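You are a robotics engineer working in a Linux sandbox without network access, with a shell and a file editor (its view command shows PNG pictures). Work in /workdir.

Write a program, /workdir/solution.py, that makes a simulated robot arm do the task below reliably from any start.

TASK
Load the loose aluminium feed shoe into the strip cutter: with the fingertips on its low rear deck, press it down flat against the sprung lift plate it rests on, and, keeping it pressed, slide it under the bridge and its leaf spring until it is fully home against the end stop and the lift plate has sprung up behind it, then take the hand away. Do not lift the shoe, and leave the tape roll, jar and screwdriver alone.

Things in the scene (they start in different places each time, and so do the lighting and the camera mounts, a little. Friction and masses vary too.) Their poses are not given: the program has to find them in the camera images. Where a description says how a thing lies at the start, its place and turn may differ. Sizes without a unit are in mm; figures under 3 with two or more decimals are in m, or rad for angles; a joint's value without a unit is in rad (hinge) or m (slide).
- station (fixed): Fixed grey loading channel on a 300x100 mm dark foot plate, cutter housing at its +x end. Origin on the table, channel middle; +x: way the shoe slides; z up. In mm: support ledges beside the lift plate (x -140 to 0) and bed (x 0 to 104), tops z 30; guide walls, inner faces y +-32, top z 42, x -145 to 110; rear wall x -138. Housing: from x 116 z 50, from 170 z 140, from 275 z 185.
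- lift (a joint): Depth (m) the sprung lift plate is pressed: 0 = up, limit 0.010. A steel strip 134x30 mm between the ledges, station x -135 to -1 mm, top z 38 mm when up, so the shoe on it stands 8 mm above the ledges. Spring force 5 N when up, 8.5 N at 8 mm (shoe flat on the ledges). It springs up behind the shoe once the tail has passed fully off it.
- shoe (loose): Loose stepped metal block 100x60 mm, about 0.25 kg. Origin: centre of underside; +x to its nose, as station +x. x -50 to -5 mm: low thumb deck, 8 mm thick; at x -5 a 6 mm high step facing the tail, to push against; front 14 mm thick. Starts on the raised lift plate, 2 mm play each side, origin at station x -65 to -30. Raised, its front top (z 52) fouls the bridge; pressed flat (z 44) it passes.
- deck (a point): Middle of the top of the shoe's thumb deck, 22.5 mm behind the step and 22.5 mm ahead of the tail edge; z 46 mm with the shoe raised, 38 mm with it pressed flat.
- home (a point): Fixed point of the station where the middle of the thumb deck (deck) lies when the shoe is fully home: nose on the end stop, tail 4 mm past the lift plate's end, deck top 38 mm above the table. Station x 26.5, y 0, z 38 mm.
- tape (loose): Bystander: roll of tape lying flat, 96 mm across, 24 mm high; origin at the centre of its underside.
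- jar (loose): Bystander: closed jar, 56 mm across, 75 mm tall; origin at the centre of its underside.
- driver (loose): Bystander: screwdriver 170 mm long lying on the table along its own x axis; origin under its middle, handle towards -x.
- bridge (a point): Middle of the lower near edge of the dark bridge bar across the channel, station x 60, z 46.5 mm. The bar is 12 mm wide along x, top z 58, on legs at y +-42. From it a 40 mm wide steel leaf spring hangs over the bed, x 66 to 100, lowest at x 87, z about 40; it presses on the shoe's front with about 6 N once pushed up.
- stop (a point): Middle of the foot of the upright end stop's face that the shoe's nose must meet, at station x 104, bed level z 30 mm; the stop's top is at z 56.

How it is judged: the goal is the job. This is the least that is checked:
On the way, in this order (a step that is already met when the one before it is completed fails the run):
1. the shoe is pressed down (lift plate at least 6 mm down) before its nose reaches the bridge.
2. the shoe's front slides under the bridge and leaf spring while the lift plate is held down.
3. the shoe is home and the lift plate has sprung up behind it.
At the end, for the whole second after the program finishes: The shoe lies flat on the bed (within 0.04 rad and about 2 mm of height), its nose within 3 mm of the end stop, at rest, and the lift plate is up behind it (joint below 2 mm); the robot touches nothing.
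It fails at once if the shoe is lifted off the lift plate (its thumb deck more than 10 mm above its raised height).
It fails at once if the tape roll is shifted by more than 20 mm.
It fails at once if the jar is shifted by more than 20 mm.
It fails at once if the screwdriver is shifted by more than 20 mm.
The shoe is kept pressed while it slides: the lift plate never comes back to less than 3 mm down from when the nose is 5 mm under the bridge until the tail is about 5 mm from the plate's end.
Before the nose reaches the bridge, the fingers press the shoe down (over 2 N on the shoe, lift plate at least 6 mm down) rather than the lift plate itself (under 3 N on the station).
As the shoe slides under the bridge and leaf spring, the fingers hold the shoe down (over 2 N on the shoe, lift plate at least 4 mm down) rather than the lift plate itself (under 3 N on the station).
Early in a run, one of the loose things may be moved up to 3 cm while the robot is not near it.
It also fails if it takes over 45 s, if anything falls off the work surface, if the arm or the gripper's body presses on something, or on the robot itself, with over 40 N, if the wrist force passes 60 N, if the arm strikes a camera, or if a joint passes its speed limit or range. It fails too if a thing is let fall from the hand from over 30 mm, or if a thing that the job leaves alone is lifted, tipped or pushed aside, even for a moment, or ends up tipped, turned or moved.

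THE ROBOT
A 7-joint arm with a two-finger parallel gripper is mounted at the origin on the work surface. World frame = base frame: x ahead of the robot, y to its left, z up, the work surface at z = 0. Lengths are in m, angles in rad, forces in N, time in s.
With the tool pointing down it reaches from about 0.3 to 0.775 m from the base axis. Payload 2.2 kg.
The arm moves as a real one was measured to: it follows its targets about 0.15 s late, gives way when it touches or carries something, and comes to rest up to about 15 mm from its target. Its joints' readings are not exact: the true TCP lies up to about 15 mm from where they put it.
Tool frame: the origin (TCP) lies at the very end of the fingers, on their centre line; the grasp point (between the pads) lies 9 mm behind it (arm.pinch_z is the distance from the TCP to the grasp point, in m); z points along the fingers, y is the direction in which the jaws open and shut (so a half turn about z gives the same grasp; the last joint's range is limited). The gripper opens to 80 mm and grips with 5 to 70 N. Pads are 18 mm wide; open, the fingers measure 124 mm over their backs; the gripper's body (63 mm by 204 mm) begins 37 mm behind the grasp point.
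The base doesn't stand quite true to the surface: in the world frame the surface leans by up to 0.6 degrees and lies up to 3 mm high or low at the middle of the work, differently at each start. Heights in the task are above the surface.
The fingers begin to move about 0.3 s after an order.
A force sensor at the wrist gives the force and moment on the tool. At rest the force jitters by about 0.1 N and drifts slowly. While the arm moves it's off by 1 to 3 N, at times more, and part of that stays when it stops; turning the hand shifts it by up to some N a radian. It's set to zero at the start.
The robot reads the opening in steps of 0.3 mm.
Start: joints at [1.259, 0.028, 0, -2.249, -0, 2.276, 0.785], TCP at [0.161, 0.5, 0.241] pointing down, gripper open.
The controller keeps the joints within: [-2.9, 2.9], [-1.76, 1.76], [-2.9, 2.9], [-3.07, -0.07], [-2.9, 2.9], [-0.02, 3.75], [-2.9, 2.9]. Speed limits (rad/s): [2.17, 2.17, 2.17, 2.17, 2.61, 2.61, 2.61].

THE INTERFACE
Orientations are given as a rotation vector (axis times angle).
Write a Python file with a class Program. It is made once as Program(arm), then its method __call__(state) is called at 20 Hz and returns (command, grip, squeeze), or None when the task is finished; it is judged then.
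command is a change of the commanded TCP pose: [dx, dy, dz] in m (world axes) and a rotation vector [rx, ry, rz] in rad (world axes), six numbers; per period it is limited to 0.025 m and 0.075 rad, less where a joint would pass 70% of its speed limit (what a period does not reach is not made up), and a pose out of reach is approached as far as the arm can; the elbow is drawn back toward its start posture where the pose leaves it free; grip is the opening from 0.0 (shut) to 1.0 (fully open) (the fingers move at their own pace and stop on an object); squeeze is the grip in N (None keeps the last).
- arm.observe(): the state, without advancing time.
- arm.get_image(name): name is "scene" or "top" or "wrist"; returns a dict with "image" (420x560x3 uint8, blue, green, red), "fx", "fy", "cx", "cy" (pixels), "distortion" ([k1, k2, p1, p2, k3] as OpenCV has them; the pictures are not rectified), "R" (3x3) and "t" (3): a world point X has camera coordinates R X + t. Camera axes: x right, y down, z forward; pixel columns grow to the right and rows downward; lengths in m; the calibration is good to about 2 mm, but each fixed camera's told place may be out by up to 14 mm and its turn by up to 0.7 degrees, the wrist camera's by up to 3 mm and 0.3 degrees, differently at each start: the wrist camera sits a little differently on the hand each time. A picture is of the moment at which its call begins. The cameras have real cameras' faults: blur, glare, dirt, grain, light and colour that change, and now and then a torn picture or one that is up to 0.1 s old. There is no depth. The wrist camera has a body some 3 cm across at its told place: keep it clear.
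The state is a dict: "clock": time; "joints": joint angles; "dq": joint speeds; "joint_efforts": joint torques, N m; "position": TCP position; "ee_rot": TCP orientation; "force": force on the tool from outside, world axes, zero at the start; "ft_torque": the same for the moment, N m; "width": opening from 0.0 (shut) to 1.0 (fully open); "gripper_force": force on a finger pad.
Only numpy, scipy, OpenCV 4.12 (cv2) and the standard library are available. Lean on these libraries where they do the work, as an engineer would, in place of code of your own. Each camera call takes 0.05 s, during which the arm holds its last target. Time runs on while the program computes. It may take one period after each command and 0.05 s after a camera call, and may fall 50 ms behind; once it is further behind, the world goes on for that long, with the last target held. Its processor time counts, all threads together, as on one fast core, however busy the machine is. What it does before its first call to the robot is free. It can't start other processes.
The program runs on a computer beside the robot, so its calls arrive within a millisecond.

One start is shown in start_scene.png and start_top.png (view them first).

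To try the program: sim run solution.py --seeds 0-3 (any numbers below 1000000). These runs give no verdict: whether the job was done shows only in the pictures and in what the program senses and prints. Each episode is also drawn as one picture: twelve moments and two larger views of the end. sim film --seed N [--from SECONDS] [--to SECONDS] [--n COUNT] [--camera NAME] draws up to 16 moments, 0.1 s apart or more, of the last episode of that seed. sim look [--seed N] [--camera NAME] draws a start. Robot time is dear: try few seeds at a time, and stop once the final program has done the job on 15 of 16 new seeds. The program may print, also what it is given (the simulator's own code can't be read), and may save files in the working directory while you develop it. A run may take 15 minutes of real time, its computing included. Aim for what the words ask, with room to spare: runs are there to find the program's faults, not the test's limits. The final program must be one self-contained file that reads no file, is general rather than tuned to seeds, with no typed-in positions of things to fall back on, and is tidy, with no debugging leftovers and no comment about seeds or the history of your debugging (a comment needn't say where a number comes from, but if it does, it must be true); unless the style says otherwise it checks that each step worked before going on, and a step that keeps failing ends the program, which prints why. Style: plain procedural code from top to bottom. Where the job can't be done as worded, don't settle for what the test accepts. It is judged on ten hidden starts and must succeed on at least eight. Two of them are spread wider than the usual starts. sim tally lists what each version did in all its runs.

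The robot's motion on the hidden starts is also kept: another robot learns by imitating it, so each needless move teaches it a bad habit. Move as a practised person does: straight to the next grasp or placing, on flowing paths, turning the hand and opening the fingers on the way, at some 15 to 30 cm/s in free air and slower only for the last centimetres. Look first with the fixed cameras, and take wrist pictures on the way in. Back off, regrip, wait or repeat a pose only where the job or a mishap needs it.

View /workdir/start_scene.png

View /workdir/start_top.png

```bash
cd /workdir; ls -la; sim --help; sim run --help; sim look --help; sim film --help; nproc; python3 -c "import sys,scipy,numpy;print(sys.version,scipy.__version__,numpy.__version__)"; python3 -c "import matplotlib"
```

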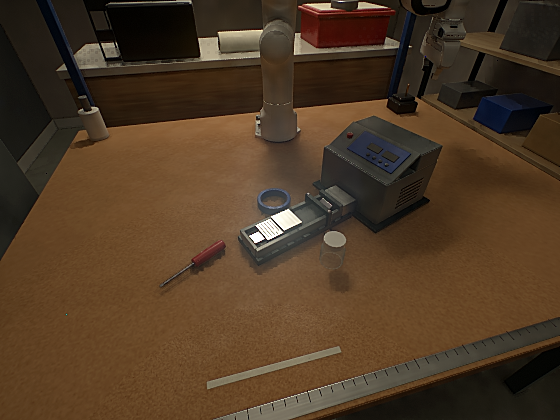

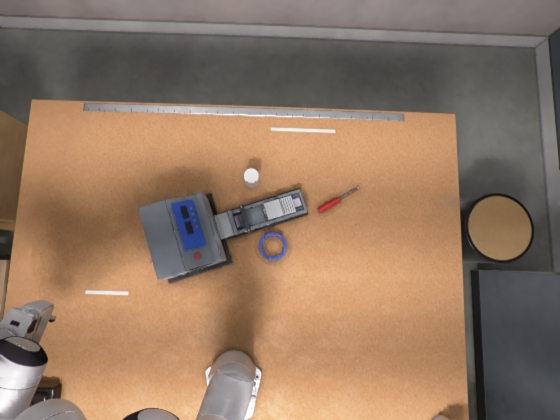

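```text
total 556
drwxr-xr-x  3 agent agent   4096 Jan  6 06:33 .
drwxr-xr-x 23 root  root    4096 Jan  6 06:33 ..
drwxr-xr-x  2 agent agent   4096 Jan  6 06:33 pics
-rw-r--r--  1 agent agent 306936 Jan  1  1970 start_scene.png
-rw-r--r--  1 agent agent 249329 Jan  1  1970 start_top.png
usage: sim [-h] {run,look,film,tally} ...

positional arguments:
  {run,look,film,tally}

options:
  -h, --help            show this help message and exit
usage: sim run [-h] [--seeds SEEDS] [--film] program

positional arguments:
  program

options:
  -h, --help     show this help message and exit
  --seeds SEEDS
  --film
usage: sim look [-h] [--seed SEED] [--camera CAMERA]

options:
  -h, --help       show this help message and exit
  --seed SEED
  --camera CAMERA
usage: sim film [-h] [--seed SEED] [--from START] [--to STOP] [--n N]
                [--camera CAMERA]

options:
  -h, --help       show this help message and exit
  --seed SEED
  --from START
  --to STOP
  --n N
  --camera CAMERA
4
3.13.15 (main, Aug  5 2026, 12:25:43) [GCC 15.3.0] 1.16.1 2.3.5
Traceback (most recent call last):
  File "<string>", line 1, in <module>
    import matplotlib
ModuleNotFoundError: No module named 'matplotlib'
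```

```bash
cd /workdir; for s in 0 1 2; do for c in top scene wrist; do sim look --seed $s --camera $c; done; done; ls pics; sim tally
```

```text
picture: /workdir/pics/look_1.png
picture: /workdir/pics/look_2.png
picture: /workdir/pics/look_3.png
picture: /workdir/pics/look_4.png
picture: /workdir/pics/look_5.png
picture: /workdir/pics/look_6.png
picture: /workdir/pics/look_7.png
picture: /workdir/pics/look_8.png
picture: /workdir/pics/look_9.png
look_1.png
look_2.png
look_3.png
look_4.png
look_5.png
look_6.png
look_7.png
look_8.png
look_9.png
no runs yet
```

```bash
cd /workdir; python3 -c "
import cv2,numpy as np
I=[cv2.imread(f'pics/look_{i}.png') for i in range(1,10)]
print(I[0].shape)
cv2.imwrite('m.png',np.vstack([np.hstack(I[i*3:i*3+3]) for i in range(3)]))
"
```

View /workdir/m.png

```text
(420, 560, 3)
```

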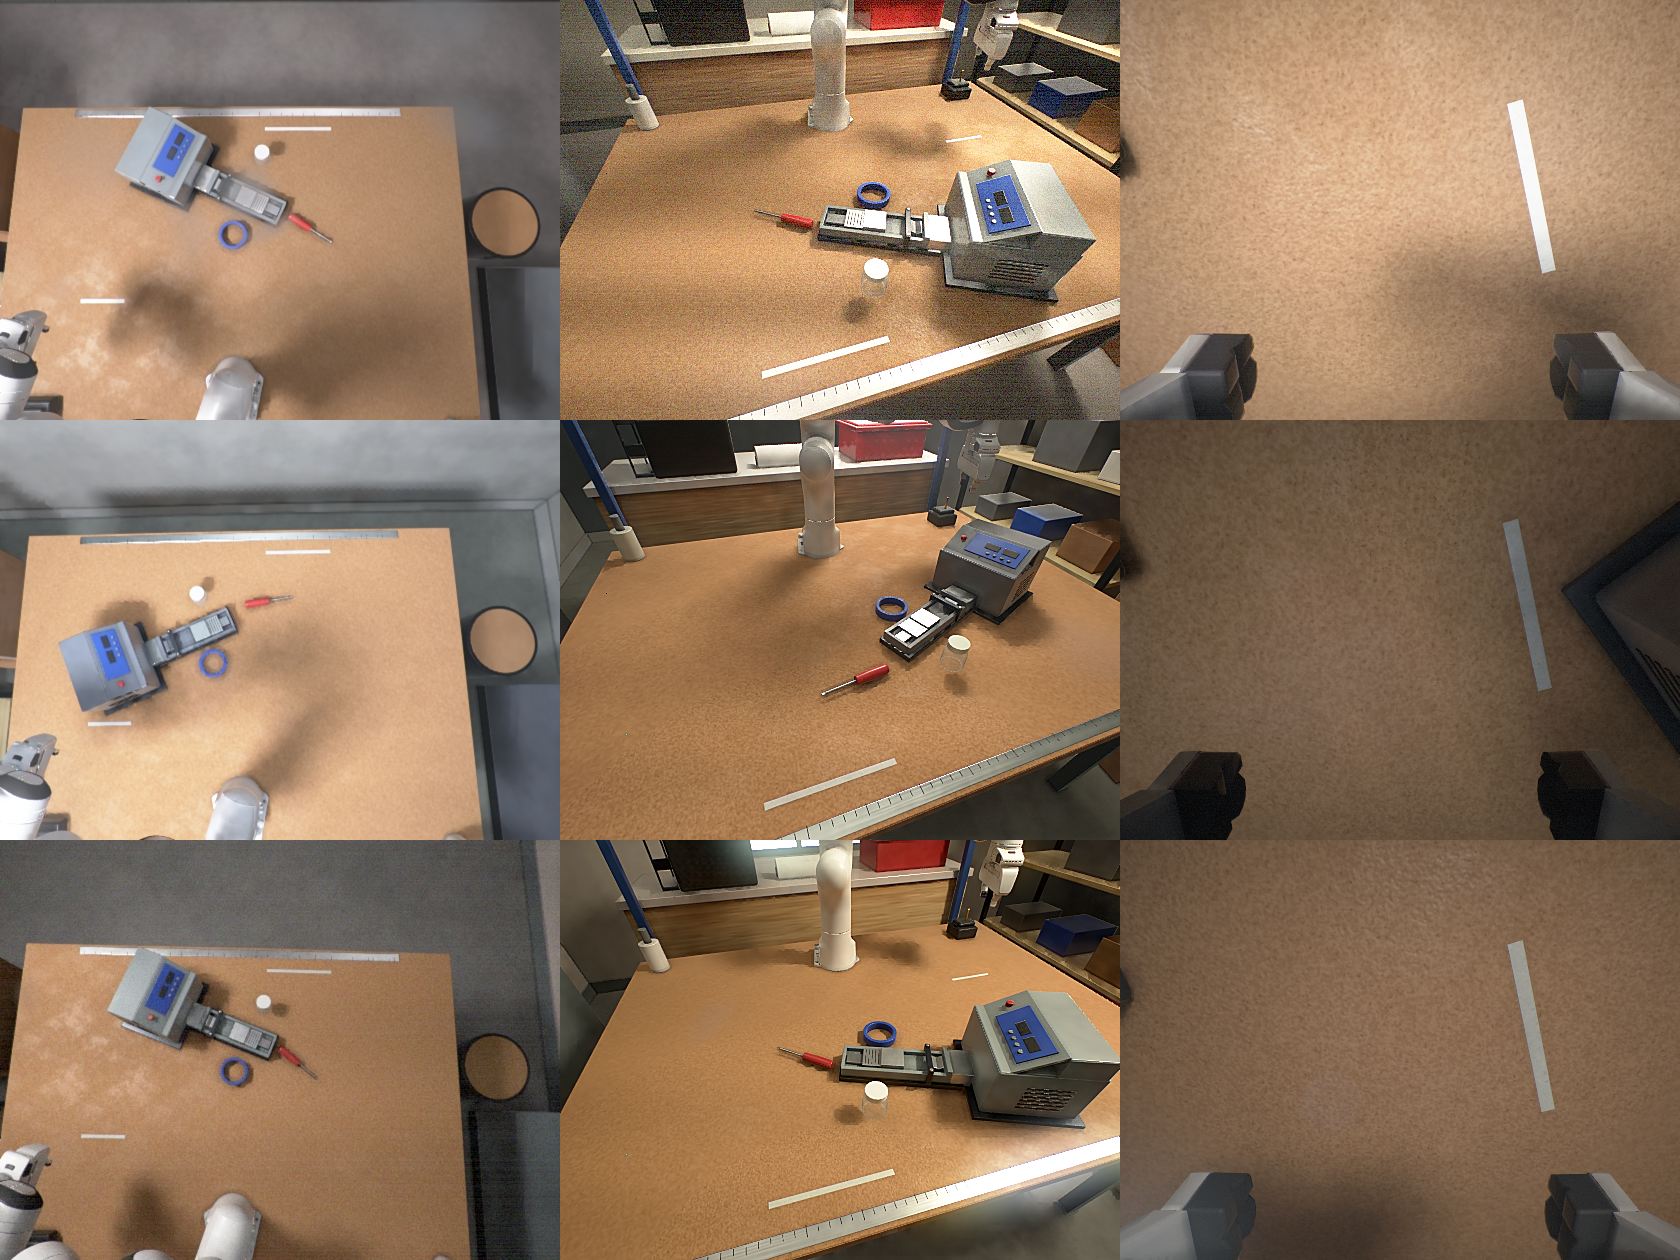

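```bash
cd /workdir; mkdir -p d; cat > grab.py <<'E'
import pickle, os, numpy as np, time
np.set_printoptions(precision=4,suppress=True)
class Program:
    def __init__(s,arm):
        s.arm=arm
    def __call__(s,st):
        d={n:s.arm.get_image(n) for n in ('top','scene','wrist')}
        d['state']=st
        k=len([f for f in os.listdir('/workdir/d') if f.startswith('st_')])
        pickle.dump(d,open(f'/workdir/d/st_{time.time_ns()}.pkl','wb'))
        print(st, s.arm.pinch_z, [a for a in dir(s.arm) if a[0]!='_'])
        for n in ('top','scene','wrist'):
            c=d[n]; print(n,{k:v for k,v in c.items() if k!='image'}, -np.array(c['R']).T@c['t'])
        return None
E
sim run grab.py --seeds 0-1; ls d
```

```text
seed 0: ran (1.45 s)
  peaks (forces smoothed over 0.04 s; joint_speed as a share of its limit): {'wrist_N': 0.06, 'joint_speed': 0.0}
  printed:
    {'clock': 0.0, 'joints': array([ 1.2589,  0.0311,  0.0001, -2.2481, -0.    ,  2.2763,  0.7854]), 'dq': array([-0.0009, -0.0001, -0.001 , -0.0003,  0.0002,  0.002 , -0.    ]), 'joint_efforts': array([ -0.1081, -30.2774,   0.0158,  21.1992,   0.4647,   2.3932,
            -0.0288]), 'position': array([0.161 , 0.4996, 0.2396]), 'ee_rot': array([ 2.5381,  1.8486, -0.0037]), 'force': array([0., 0., 0.]), 'ft_torque': array([-0.0037, -0.0024, -0.0056]), 'gripper_force': 0.0, 'width': 1.0017391304347827} 0.0088 ['PlanningError', 'get_image', 'observe', 'pinch_z']
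    top {'fx': 344.45250000000004, 'fy': 343.56, 'cx': 272.12375, 'cy': 211.46875, 'distortion': array([-0.0514,  0.0538, -0.0002,  0.0007, -0.0175]), 'R': array([[-0.013 , -0.9999, -0.0043],
           [-0.9886,  0.0135, -0.1503],
           [ 0.1503,  0.0023, -0.9886]]), 't': array([-0.1177,  0.558 ,  1.1222])} [ 0.3814 -0.1278  1.1928]
    scene {'fx': 288.98333333333335, 'fy': 288.98333333333335, 'cx': 279.5, 'cy': 209.5, 'distortion': array([-0.0033,  0.0014,  0.    ,  0.    ,  0.    ]), 'R': array([[ 0.2698,  0.9628,  0.0139],
           [ 0.6686, -0.177 , -0.7222],
           [-0.6929,  0.2041, -0.6915]]), 't': array([-0.0376, -0.3327,  1.178 ])} [ 1.0489 -0.2631  0.5749]
    wrist {'fx': 403.7425, 'fy': 403.72499999999997, 'cx': 280.58500000000004, 'cy': 214.41750000000002, 'distortion': array([ 0.0055, -0.0467, -0.0002, -0.0003,  0.0321]), 'R': array([[ 0.9519, -0.3065,  0.0003],
           [-0.29  , -0.9003,  0.3245],
           [-0.0992, -0.309 , -0.9459]]), 't': array([0.    , 0.4549, 0.5076])} [0.1823 0.5664 0.3325]
seed 1: ran (1.45 s)
  peaks (forces smoothed over 0.04 s; joint_speed as a share of its limit): {'wrist_N': 0.08, 'joint_speed': 0.0}
  printed:
    {'clock': 0.0, 'joints': array([ 1.2589,  0.0311,  0.0001, -2.2481,  0.    ,  2.2764,  0.7854]), 'dq': array([-0.0008,  0.    ,  0.0009,  0.0005,  0.0006,  0.0008,  0.0004]), 'joint_efforts': array([ -0.2879, -30.0411,  -0.1382,  21.3546,   0.5201,   2.4299,
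            -0.0296]), 'position': array([0.161 , 0.4996, 0.2396]), 'ee_rot': array([ 2.538 ,  1.8486, -0.0037]), 'force': array([0., 0., 0.]), 'ft_torque': array([ 0.0055, -0.0127,  0.0038]), 'gripper_force': 0.0, 'width': 1.0017391304347827} 0.0088 ['PlanningError', 'get_image', 'observe', 'pinch_z']
    top {'fx': 344.45250000000004, 'fy': 343.56, 'cx': 272.12375, 'cy': 211.46875, 'distortion': array([-0.0514,  0.0538, -0.0002,  0.0007, -0.0175]), 'R': array([[-0.0197, -0.9998, -0.0085],
           [-0.9882,  0.0208, -0.1516],
           [ 0.1517,  0.0054, -0.9884]]), 't': array([-0.0895,  0.5446,  1.1377])} [ 0.3638 -0.1069  1.2063]
    scene {'fx': 288.98333333333335, 'fy': 288.98333333333335, 'cx': 279.5, 'cy': 209.5, 'distortion': array([-0.0033,  0.0014,  0.    ,  0.    ,  0.    ]), 'R': array([[ 0.3151,  0.949 ,  0.0082],
           [ 0.6269, -0.2016, -0.7526],
           [-0.7126,  0.2422, -0.6585]]), 't': array([-0.0735, -0.3269,  1.1666])} [ 1.0594 -0.2787  0.5228]
    wrist {'fx': 403.7425, 'fy': 403.72499999999997, 'cx': 280.58500000000004, 'cy': 214.41750000000002, 'distortion': array([ 0.0055, -0.0467, -0.0002, -0.0003,  0.0321]), 'R': array([[ 0.9519, -0.3065,  0.0003],
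           [-0.29  , -0.9003,  0.3245],
           [-0.0992, -0.309 , -0.9459]]), 't': array([0.    , 0.4549, 0.5076])} [0.1823 0.5664 0.3325]
2 run
st_1799217293276901385.pkl
st_1799217293333416807.pkl
```

```bash
cd /workdir; for s in $(seq 3 18); do sim look --seed $s --camera top; done >/dev/null; python3 -c "
import cv2,numpy as np,pickle,glob
I=[cv2.imread(f'pics/look_{i}.png')[50:350,20:460] for i in range(10,26)]
cv2.imwrite('m.png',np.vstack([np.hstack(I[i*4:i*4+4]) for i in range(4)]))
d=[pickle.load(open(f,'rb')) for f in sorted(glob.glob('d/st_*'))]
a=cv2.resize(d[0]['scene']['image'][140:320,230:550],None,fx=5,fy=5,interpolation=cv2.INTER_CUBIC)
b=cv2.resize(d[1]['top']['image'][140:320,20:340],None,fx=5,fy=5,interpolation=cv2.INTER_CUBIC)
cv2.imwrite('m2.png',np.vstack([a,b]))
"
```

View /workdir/m.png

View /workdir/m2.png

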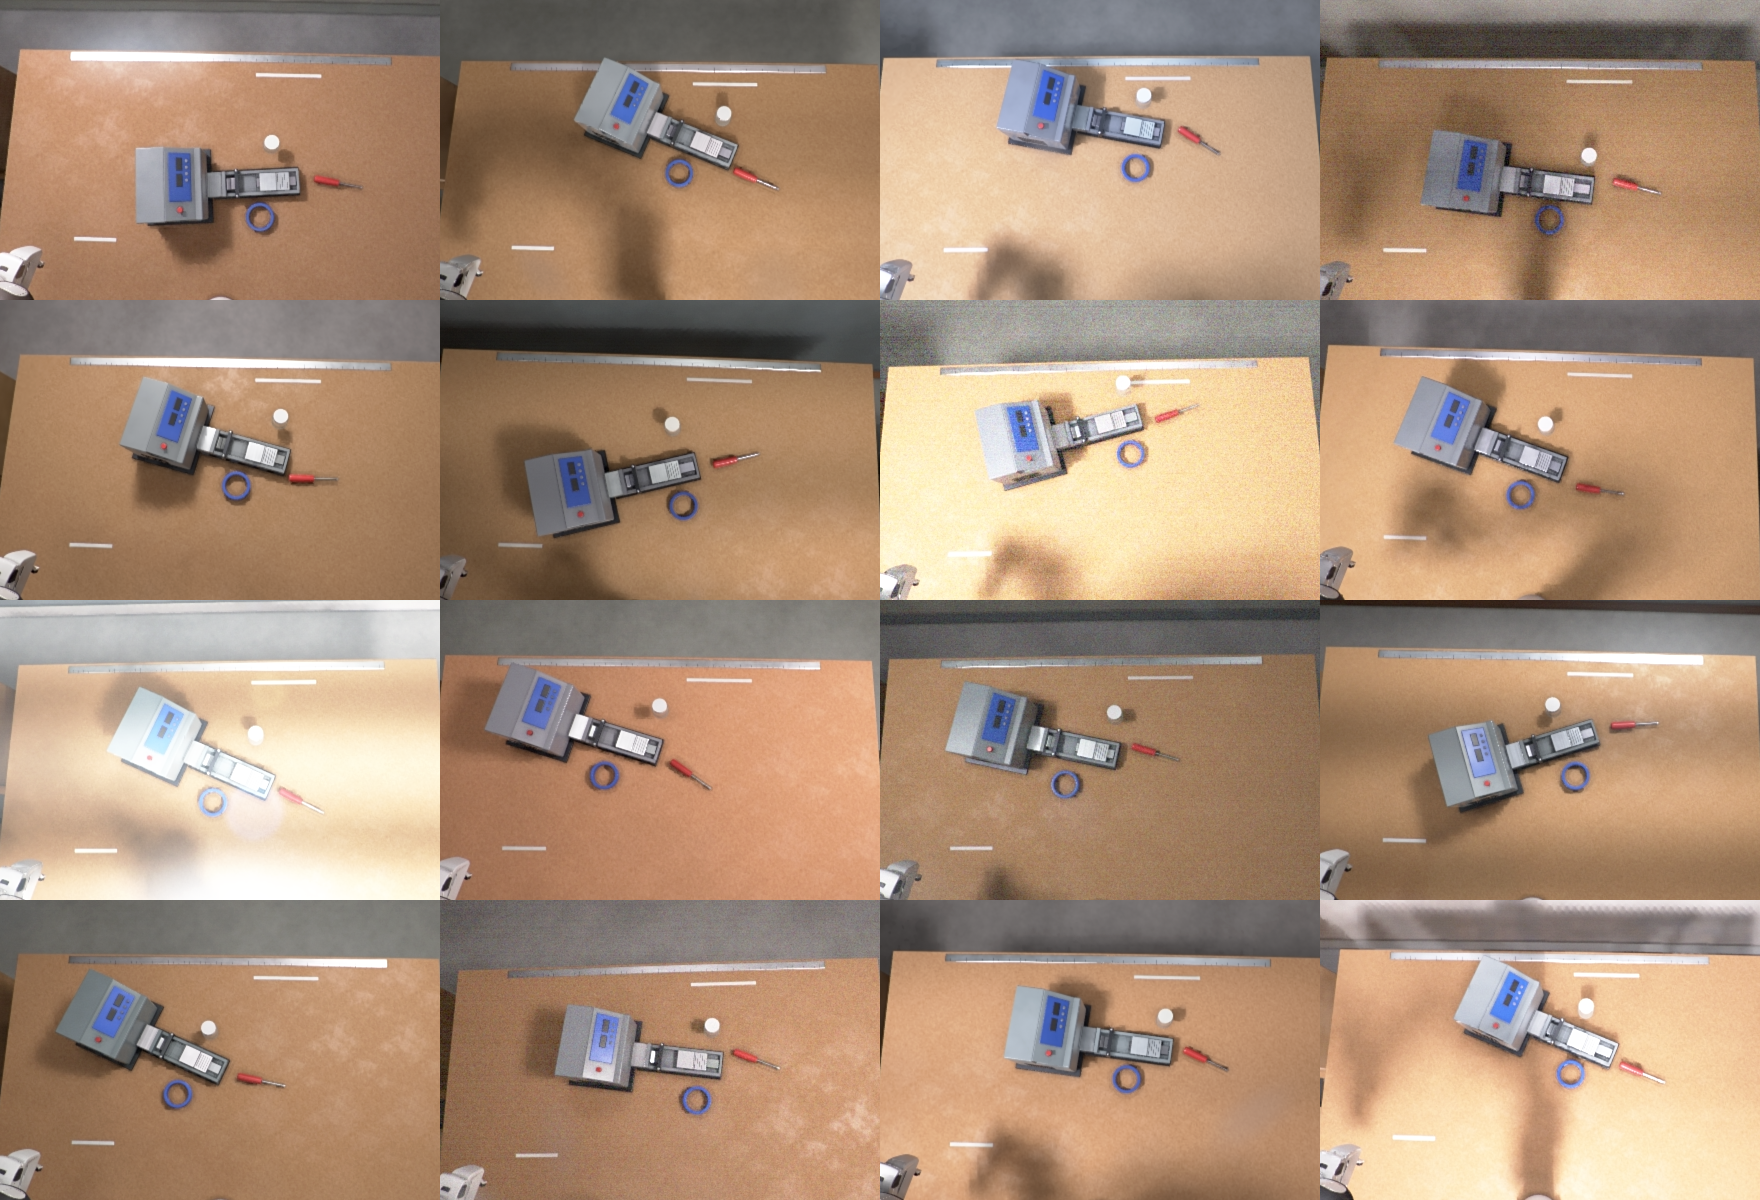

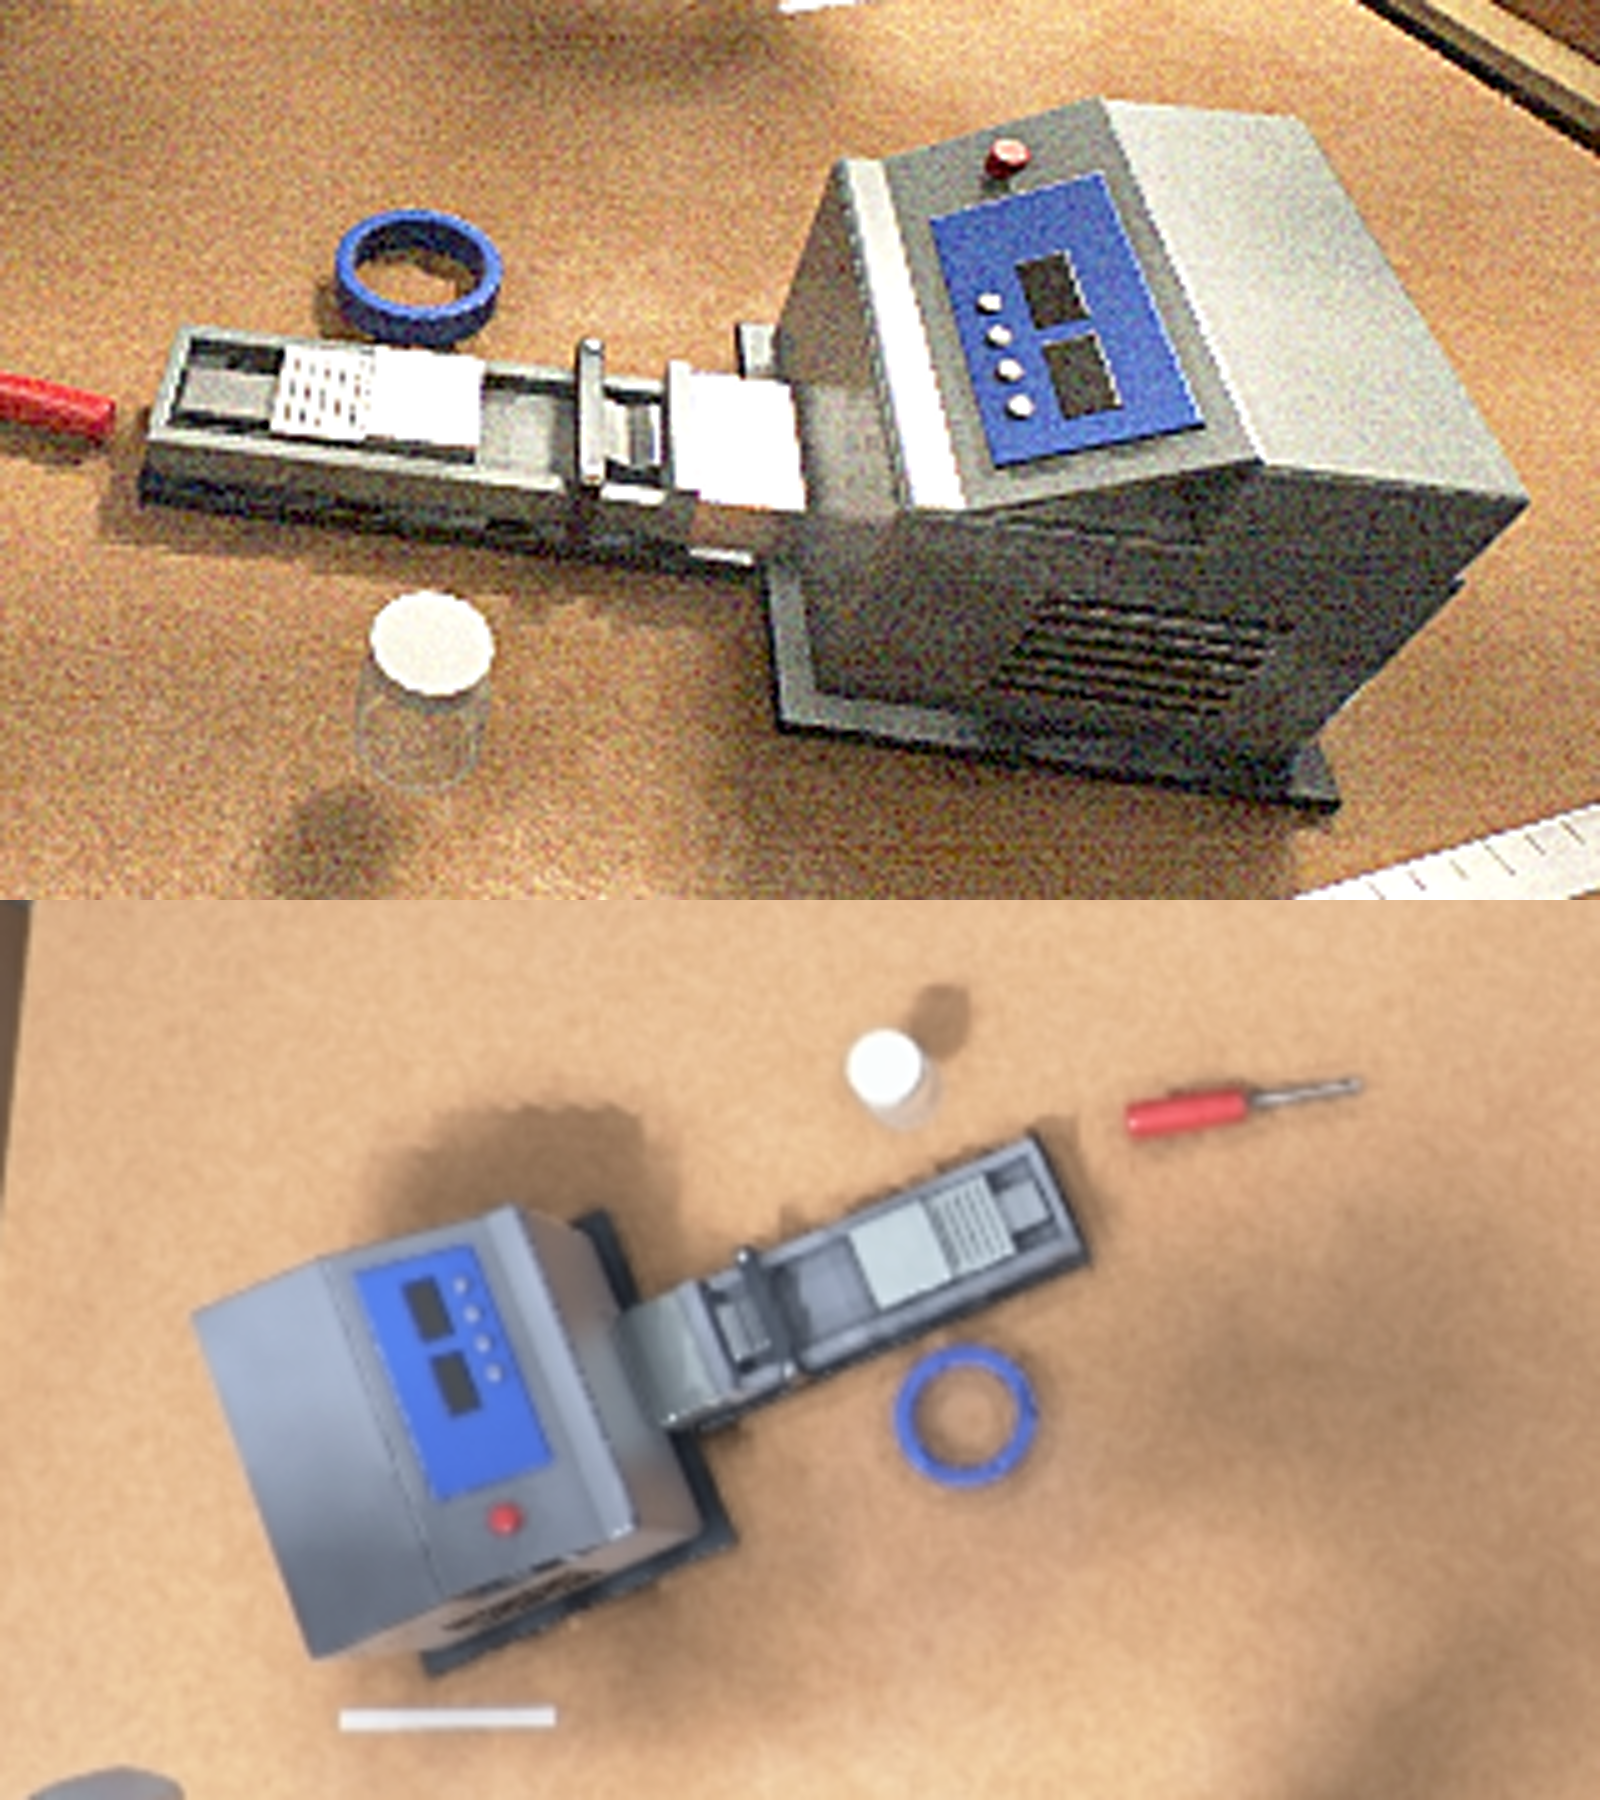

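```bash
cd /workdir; cat > u.py <<'E'
import cv2,numpy as np,pickle,glob
np.set_printoptions(precision=4,suppress=True,linewidth=170)
def proj(c,X):
    X=np.asarray(X,float); P=X@np.asarray(c['R']).T+c['t']; x=P[...,0]/P[...,2]; y=P[...,1]/P[...,2]
    k1,k2,p1,p2,k3=c['distortion']; r=x*x+y*y; f=1+r*(k1+r*(k2+r*k3))
    return np.stack([c['fx']*(x*f+2*p1*x*y+p2*(r+2*x*x))+c['cx'],c['fy']*(y*f+p1*(r+2*y*y)+2*p2*x*y)+c['cy']],-1)
def s2w(p,X):
    c,s=np.cos(p[3]),np.sin(p[3]); return X@np.array([[c,s,0],[-s,c,0],[0,0,1]])+p[:3]
def rect(c,p,z,xr,yr,res,grid=0.05):
    xs=np.arange(xr[0],xr[1],res); ys=np.arange(yr[1],yr[0],-res)
    X=np.stack(np.broadcast_arrays(xs[None],ys[:,None],z),-1)
    uv=proj(c,s2w(p,X)).astype(np.float32)
    im=cv2.remap(c['image'],uv,None,cv2.INTER_CUBIC)
    if grid:
        for x in np.arange(-1,1,grid):
            i=int(round((x-xr[0])/res)); cv2.line(im,(i,0),(i,12),(0,255,0),1); cv2.putText(im,f'{x*1000:.0f}',(i+2,22),0,0.4,(0,255,0))
            j=int(round((yr[1]-x)/res)); cv2.line(im,(0,j),(12,j),(0,255,0),1); cv2.putText(im,f'{x*1000:.0f}',(14,j+4),0,0.4,(0,255,0))
    return im
def back(c,uv,z):
    n=cv2.undistortPoints(np.array([[uv]],float),np.array([[c['fx'],0,c['cx']],[0,c['fy'],c['cy']],[0,0,1]]),np.array(c['distortion']))[0,0]
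    R=np.array(c['R']); o=-R.T@c['t']; d=R.T@[*n,1]; return o+d*(z-o[2])/d[2]
E
python3 -c "
from u import *
d=[pickle.load(open(f,'rb')) for f in sorted(glob.glob('d/st_*'))]
c=d[1]['top']
f=lambda x,y:((x+.5)/5-.5+20,(y-900+.5)/5-.5+140)
r=back(c,f(1057,1195),0.042); b=back(c,f(765,1312),0.058)
yaw=np.arctan2(*(b-r)[1::-1]); print(r,b,yaw,np.linalg.norm(b-r))
p=np.r_[r[:2]+0.145*np.array([np.cos(yaw),np.sin(yaw)]),0,yaw];print(p)
cv2.imwrite('m.png',np.vstack([rect(c,p,z,(-.2,.5),(-.17,.17),.0007) for z in (0.04,0.14,0.185)]))
"
```

View /workdir/m.png

```text
[0.5905 0.0403 0.042 ] [0.511  0.2365 0.058 ] 1.9555379019401773 0.21228200429704772
[0.536  0.1747 0.     1.9555]
```

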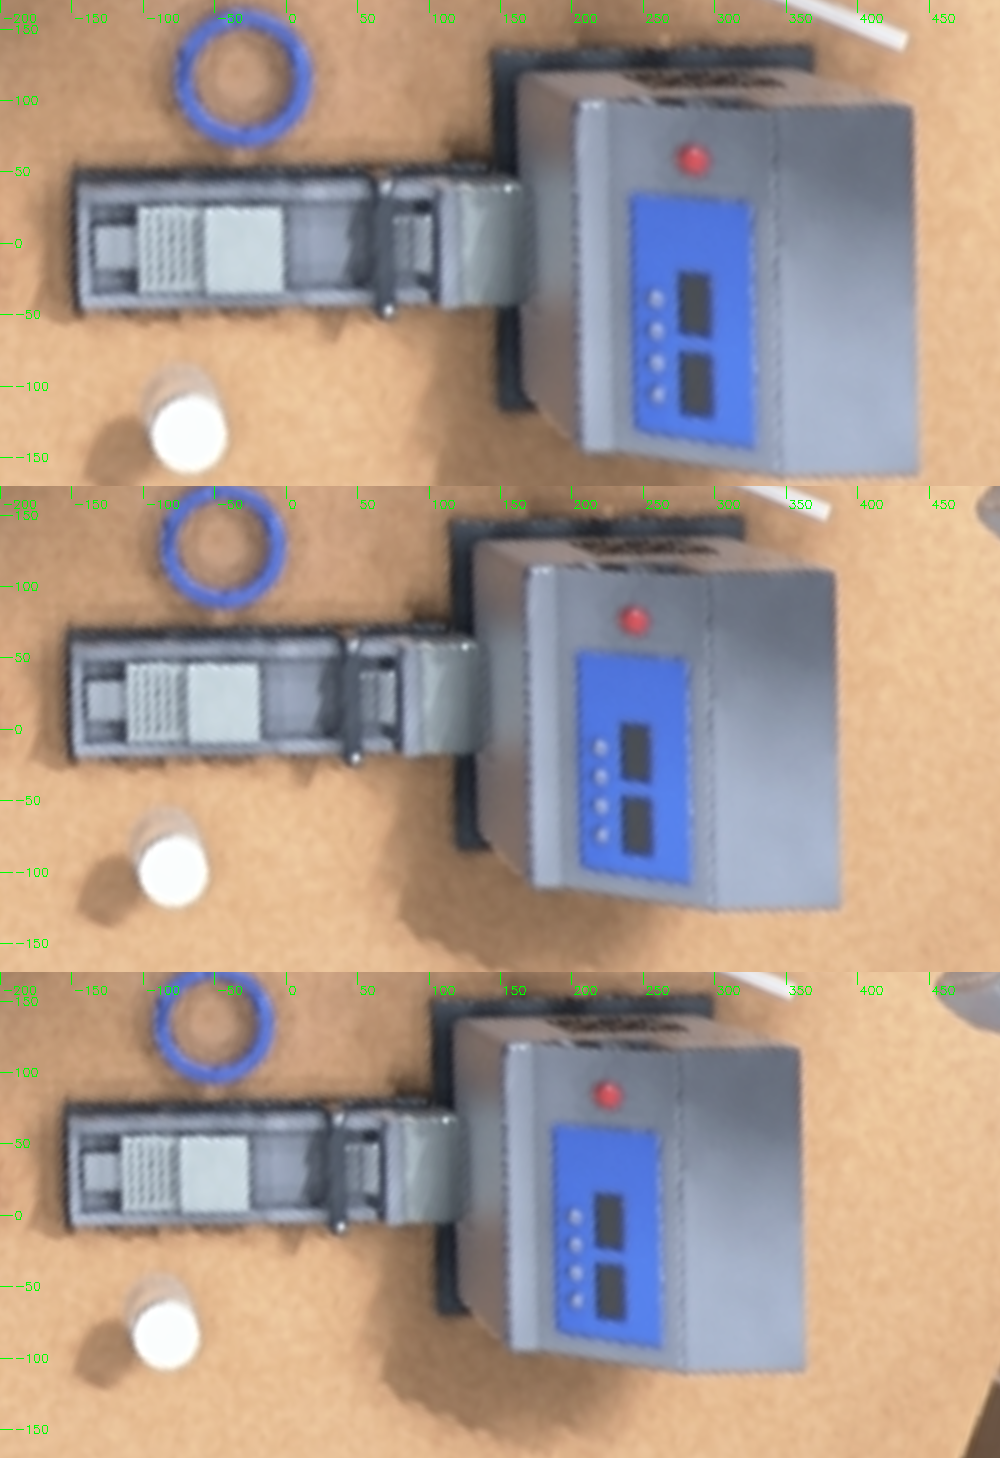

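```bash
cd /workdir; cat > coarse.py <<'E'
from u import *
import time
def greyness(img):
    f=cv2.GaussianBlur(img,(0,0),1.0).astype(np.float32)
    return (f[...,2]-f[...,0])/(f[...,2]+f[...,0]+20)
def plan(c,im,z,xs,ys):
    X=np.stack(np.broadcast_arrays(xs[None],ys[:,None],z),-1)
    return cv2.remap(im,proj(c,X).astype(np.float32),None,cv2.INTER_LINEAR,borderMode=cv2.BORDER_REPLICATE)
def find(c):
    res=0.008
    xs=np.arange(0.0,1.05,res); ys=np.arange(-0.7,0.8,res)
    w=greyness(c['image'])
    low=plan(c,w,0.035,xs,ys); high=plan(c,w,0.165,xs,ys)
    t=np.median(low[20:-20,20:-30])
    low=np.clip(1-low/t,0,0.8)/.8; blue=np.clip(-high/t,0,1); high=np.clip(1-high/t,0,0.8)/.8
    def box(u,v,x0,x1,y0,y1): return (np.clip(np.minimum(u-x0,x1-u)/res+.5,0,1)*np.clip(np.minimum(v-y0,y1-v)/res+.5,0,1)).astype(np.float32)
    g=np.arange(-24,25)*res; best=(-9,)
    for yaw in np.radians(np.arange(0,360,4)):
        co,si=np.cos(yaw),np.sin(yaw)
        u=g[None]*co+g[:,None]*si; v=-g[None]*si+g[:,None]*co
        a=box(u,v,-.15,.15,-.05,.05); b=box(u,v,-.175,.12,-.075,.075)*(1-a)
        s=cv2.filter2D(low,-1,a/a.sum()-b/b.sum())
        h=box(u,v,-.09,.09,-.11,.11); p=box(u,v,-.07,0,-.095,.055)
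        s2=cv2.filter2D(high,-1,h/h.sum()*.5)+cv2.filter2D(blue,-1,p/p.sum()*.5)
        s+=cv2.warpAffine(s2,np.array([[1,0,-.265*co/res],[0,1,-.265*si/res]]),s.shape[::-1])
        _,m,_,l=cv2.minMaxLoc(s)
        if m>best[0]: best=(m,np.array([xs[l[0]],ys[l[1]],0,yaw]))
    return best
if __name__=='__main__':
    d=[pickle.load(open(f,'rb')) for f in sorted(glob.glob('d/st_*'))]
    for e in d:
        for n in('top','scene'): print(n,find(e[n]))
    out=[]
    for i in range(10,26):
        c=dict(d[0]['top']); c['image']=cv2.imread(f'pics/look_{i}.png')
        t=time.process_time(); m,p=find(c); print(i,m,p,time.process_time()-t)
        out.append(rect(c,p,.04,(-.2,.45),(-.15,.15),.0016))
    cv2.imwrite('m.png',np.vstack([np.hstack(out[i*4:i*4+4]) for i in range(4)]))
E
python3 coarse.py
```

View /workdir/m.png

```text
top (1.5122654438018799, array([ 0.616, -0.02 ,  0.   ,  1.117]))
scene (1.2922711372375488, array([ 0.584, -0.012,  0.   ,  1.117]))
top (1.7933082580566406, array([0.536 , 0.172 , 0.    , 1.9548]))
scene (1.4268841743469238, array([0.576 , 0.132 , 0.    , 2.0246]))
10 1.759890079498291 [ 0.488  -0.132   0.      1.6057] 0.6226625640000001
11 1.7894665002822876 [ 0.632  -0.132   0.      1.1868] 0.549181463
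12 1.8580689430236816 [ 0.68   -0.092   0.      1.3963] 0.5932184670000002
13 1.7709695100784302 [ 0.48   -0.044   0.      1.4661] 0.584301892
14 1.7679882049560547 [ 0.6    -0.1     0.      1.2566] 0.5968841129999998
15 1.8067548274993896 [0.512  0.004  0.     1.8151] 0.6101383250000003
16 1.8392945528030396 [ 0.68   -0.012   0.      1.8151] 0.6292501079999999
17 1.8192737102508545 [0.584  0.044  0.     1.1868] 0.616357603
18 1.4813647270202637 [ 0.528 -0.052  0.     1.117] 0.47417292
19 1.8052291870117188 [0.64   0.132  0.     1.2566] 0.38427682900000093
20 1.8137178421020508 [0.608  0.068  0.     1.3265] 0.37763666999999934
21 1.5550644397735596 [ 0.624 -0.068  0.     1.885] 0.3832499469999995
22 1.8233598470687866 [0.584 0.108 0.    1.117] 0.5434744719999998
23 1.673630714416504 [ 0.56   -0.084   0.      1.4661] 0.38588410899999914
24 1.7725090980529785 [ 0.616  -0.108   0.      1.3963] 0.5541349360000005
25 1.8100767135620117 [ 0.632  -0.132   0.      1.1868] 0.6252664750000001
```

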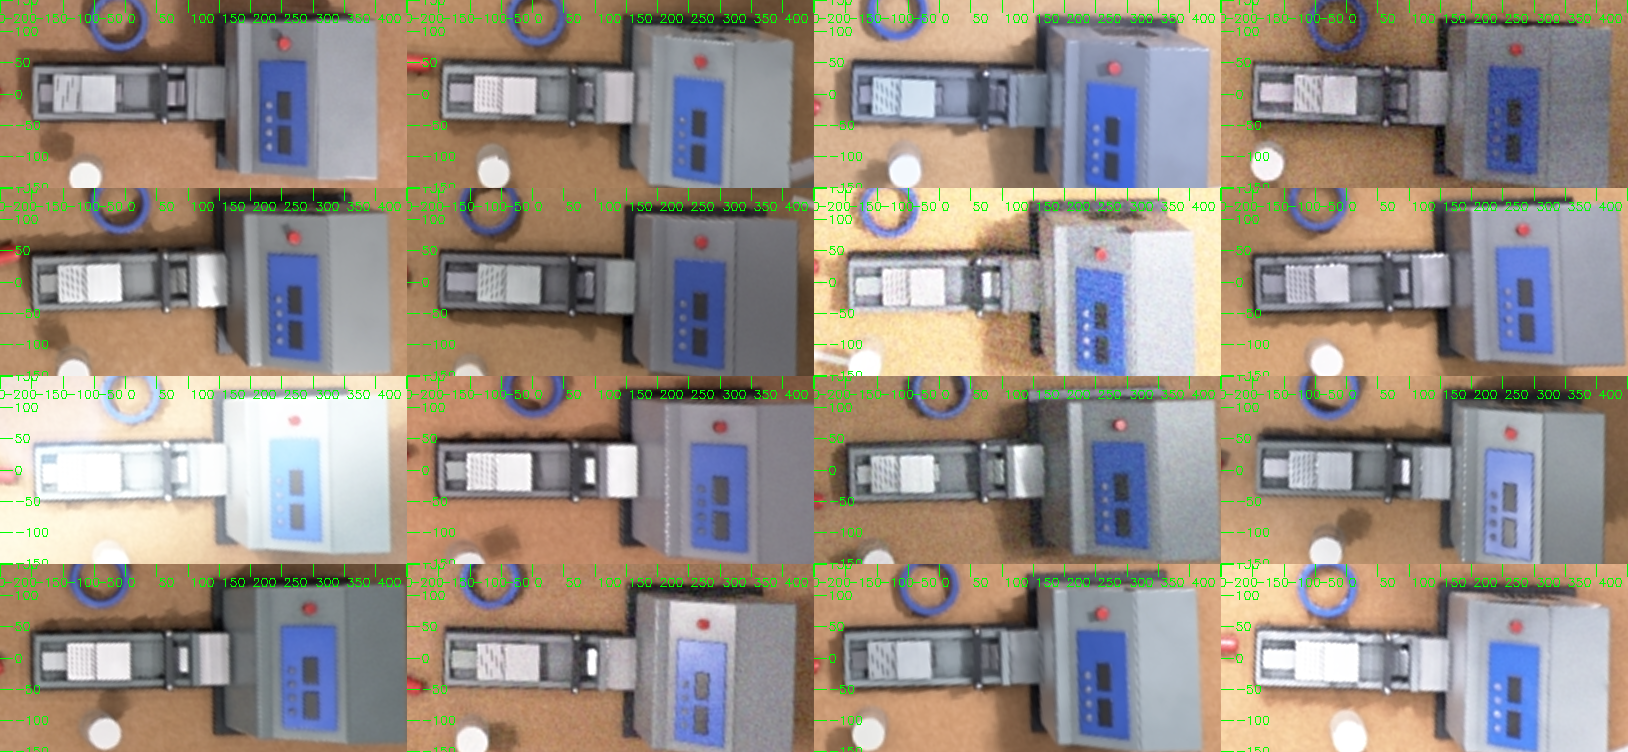

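```bash
cd /workdir; cat > g2.py <<'E'
import sys; sys.path.insert(0,'/workdir')
import pickle,time,numpy as np,cv2
from scipy.spatial.transform import Rotation as Rot
E
sed -n '3,8p' u.py >> g2.py; sed -n '3,/^    return best/p' coarse.py >> g2.py; cat >> g2.py <<'E'
def down(yaw): return Rot.from_euler('z',yaw)*Rot.from_euler('x',np.pi)
class Program:
    def __init__(s,arm):
        s.arm=arm; s.g=None; s.log=[]; s.pics=[]
    def __call__(s,st):
        s.st=st
        if s.g is None: s.p=np.array(st['position']); s.R=Rot.from_rotvec(st['ee_rot']); s.g=s.run()
        r=next(s.g,None)
        s.log.append((st,s.p.copy()))
        if r is None: pickle.dump(dict(log=s.log,pics=s.pics,pose=s.pose),open(f'/workdir/d/ap_{time.time_ns()}.pkl','wb'))
        return r
    def go(s,p,R):
        d=p-s.p; d*=min(1,.025/max(1e-9,np.linalg.norm(d))); r=(R*s.R.inv()).as_rotvec(); r*=min(1,.07/max(1e-9,np.linalg.norm(r)))
        s.p=s.p+d; s.R=Rot.from_rotvec(r)*s.R
        return np.r_[d,r],0.0,20
    def snap(s):
        st=s.arm.observe(); c=s.arm.get_image('wrist'); c['st']=st; s.pics.append(c)
    def run(s):
        m,pose=find(s.arm.get_image('top')); s.pose=pose; print(m,pose,s.arm.observe()['clock'])
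        p0=s.p.copy(); R0=s.R; R1=down(pose[3]); dr=(R1*R0.inv()).as_rotvec()
        p1=s2w(pose,np.array([-.04,0,.24])); n=60
        for i in range(1,n+1):
            u=i/n; u=u*u*(3-2*u)
            if i>36 and i%4==0: s.snap()
            yield s.go(p0+(p1-p0)*u,Rot.from_rotvec(dr*u)*R0)
        for q in ([-.06,0,.19],[-.07,0,.14],[-.07,0,.09]):
            p0=s.p.copy(); p1=s2w(pose,np.array(q))
            for i in range(1,9):
                if i==5: s.snap()
                yield s.go(p0+(p1-p0)*i/8,R1)
            for i in range(8): yield s.go(p1,R1)
            s.snap(); print(s.st['position']-s.p,(Rot.from_rotvec(s.st['ee_rot'])*R1.inv()).as_rotvec(),s.st['force'],s.st['width'])
E
sim run g2.py --seeds 0,1,11 || sim run g2.py --seeds 0-1
```

```text
seed 0: ran (7.67 s, 0.32 s of it while the program computed)
  peaks (forces smoothed over 0.04 s; joint_speed as a share of its limit): {'wrist_N': 2.05, 'joint_speed': 0.27}
  printed:
    1.5122654438018799 [ 0.616      -0.02        0.          1.11701072] 0.3667
    [-0.00134125 -0.00076875 -0.00316741] [-0.00840122  0.02061625 -0.01015353] [ 0.08462297  0.10543582 -0.20205985] 0.003975155279503106
    [-0.00186399 -0.00021834 -0.00338278] [-0.00443448  0.01878219 -0.01224683] [-0.00525792  0.21238608 -0.16789725] 0.003975155279503106
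    [-0.00260321  0.00056069 -0.00306476] [ 0.00076219  0.01568688 -0.01278326] [-0.12628237 -0.09804215  0.24088319] 0.003975155279503106
seed 1: ran (7.61 s, 0.26 s of it while the program computed)
  peaks (forces smoothed over 0.04 s; joint_speed as a share of its limit): {'wrist_N': 1.56, 'joint_speed': 0.34}
  printed:
    1.7933082580566406 [0.536      0.172      0.         1.95476876] 0.3083
    [-0.00273247 -0.00139152 -0.00306528] [-0.0158939   0.01785321 -0.00895047] [0.17526165 0.31709632 0.030546  ] 0.003975155279503106
    [-0.00231671 -0.00123516 -0.0033425 ] [-0.01512192  0.01846317 -0.00949759] [0.17669908 0.21165598 0.13552507] 0.003975155279503106
    [-0.00295926 -0.00110639 -0.00295516] [-0.01310627  0.01700458 -0.0087256 ] [0.17949342 0.52891951 0.21925037] 0.003975155279503106
seed 11: ran (7.62 s, 0.27 s of it while the program computed)
  peaks (forces smoothed over 0.04 s; joint_speed as a share of its limit): {'wrist_N': 1.9, 'joint_speed': 0.24}
  printed:
    1.4487390518188477 [ 0.512      -0.02        0.          1.11701072] 0.3167
    [-0.00233653 -0.00084894 -0.00179077] [-0.01190952  0.02112628 -0.00780508] [0.00645219 0.17576782 0.17019382] 0.003975155279503106
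    [-0.00281806 -0.00041578 -0.00257312] [-0.00880844  0.02062204 -0.00779404] [-0.08076309  0.02322507  0.11743622] 0.003975155279503106
    [-3.50400261e-03  1.13444941e-05 -2.31504031e-03] [-0.00636518  0.01781535 -0.00810185] [ 0.05154851 -0.09787424  0.00990406] 0.003975155279503106
seed 0 drawn, picture: /workdir/pics/film_5_0.png
seed 1 drawn, picture: /workdir/pics/film_5_1.png
seed 11 drawn, picture: /workdir/pics/film_5_11.png
3 run
```

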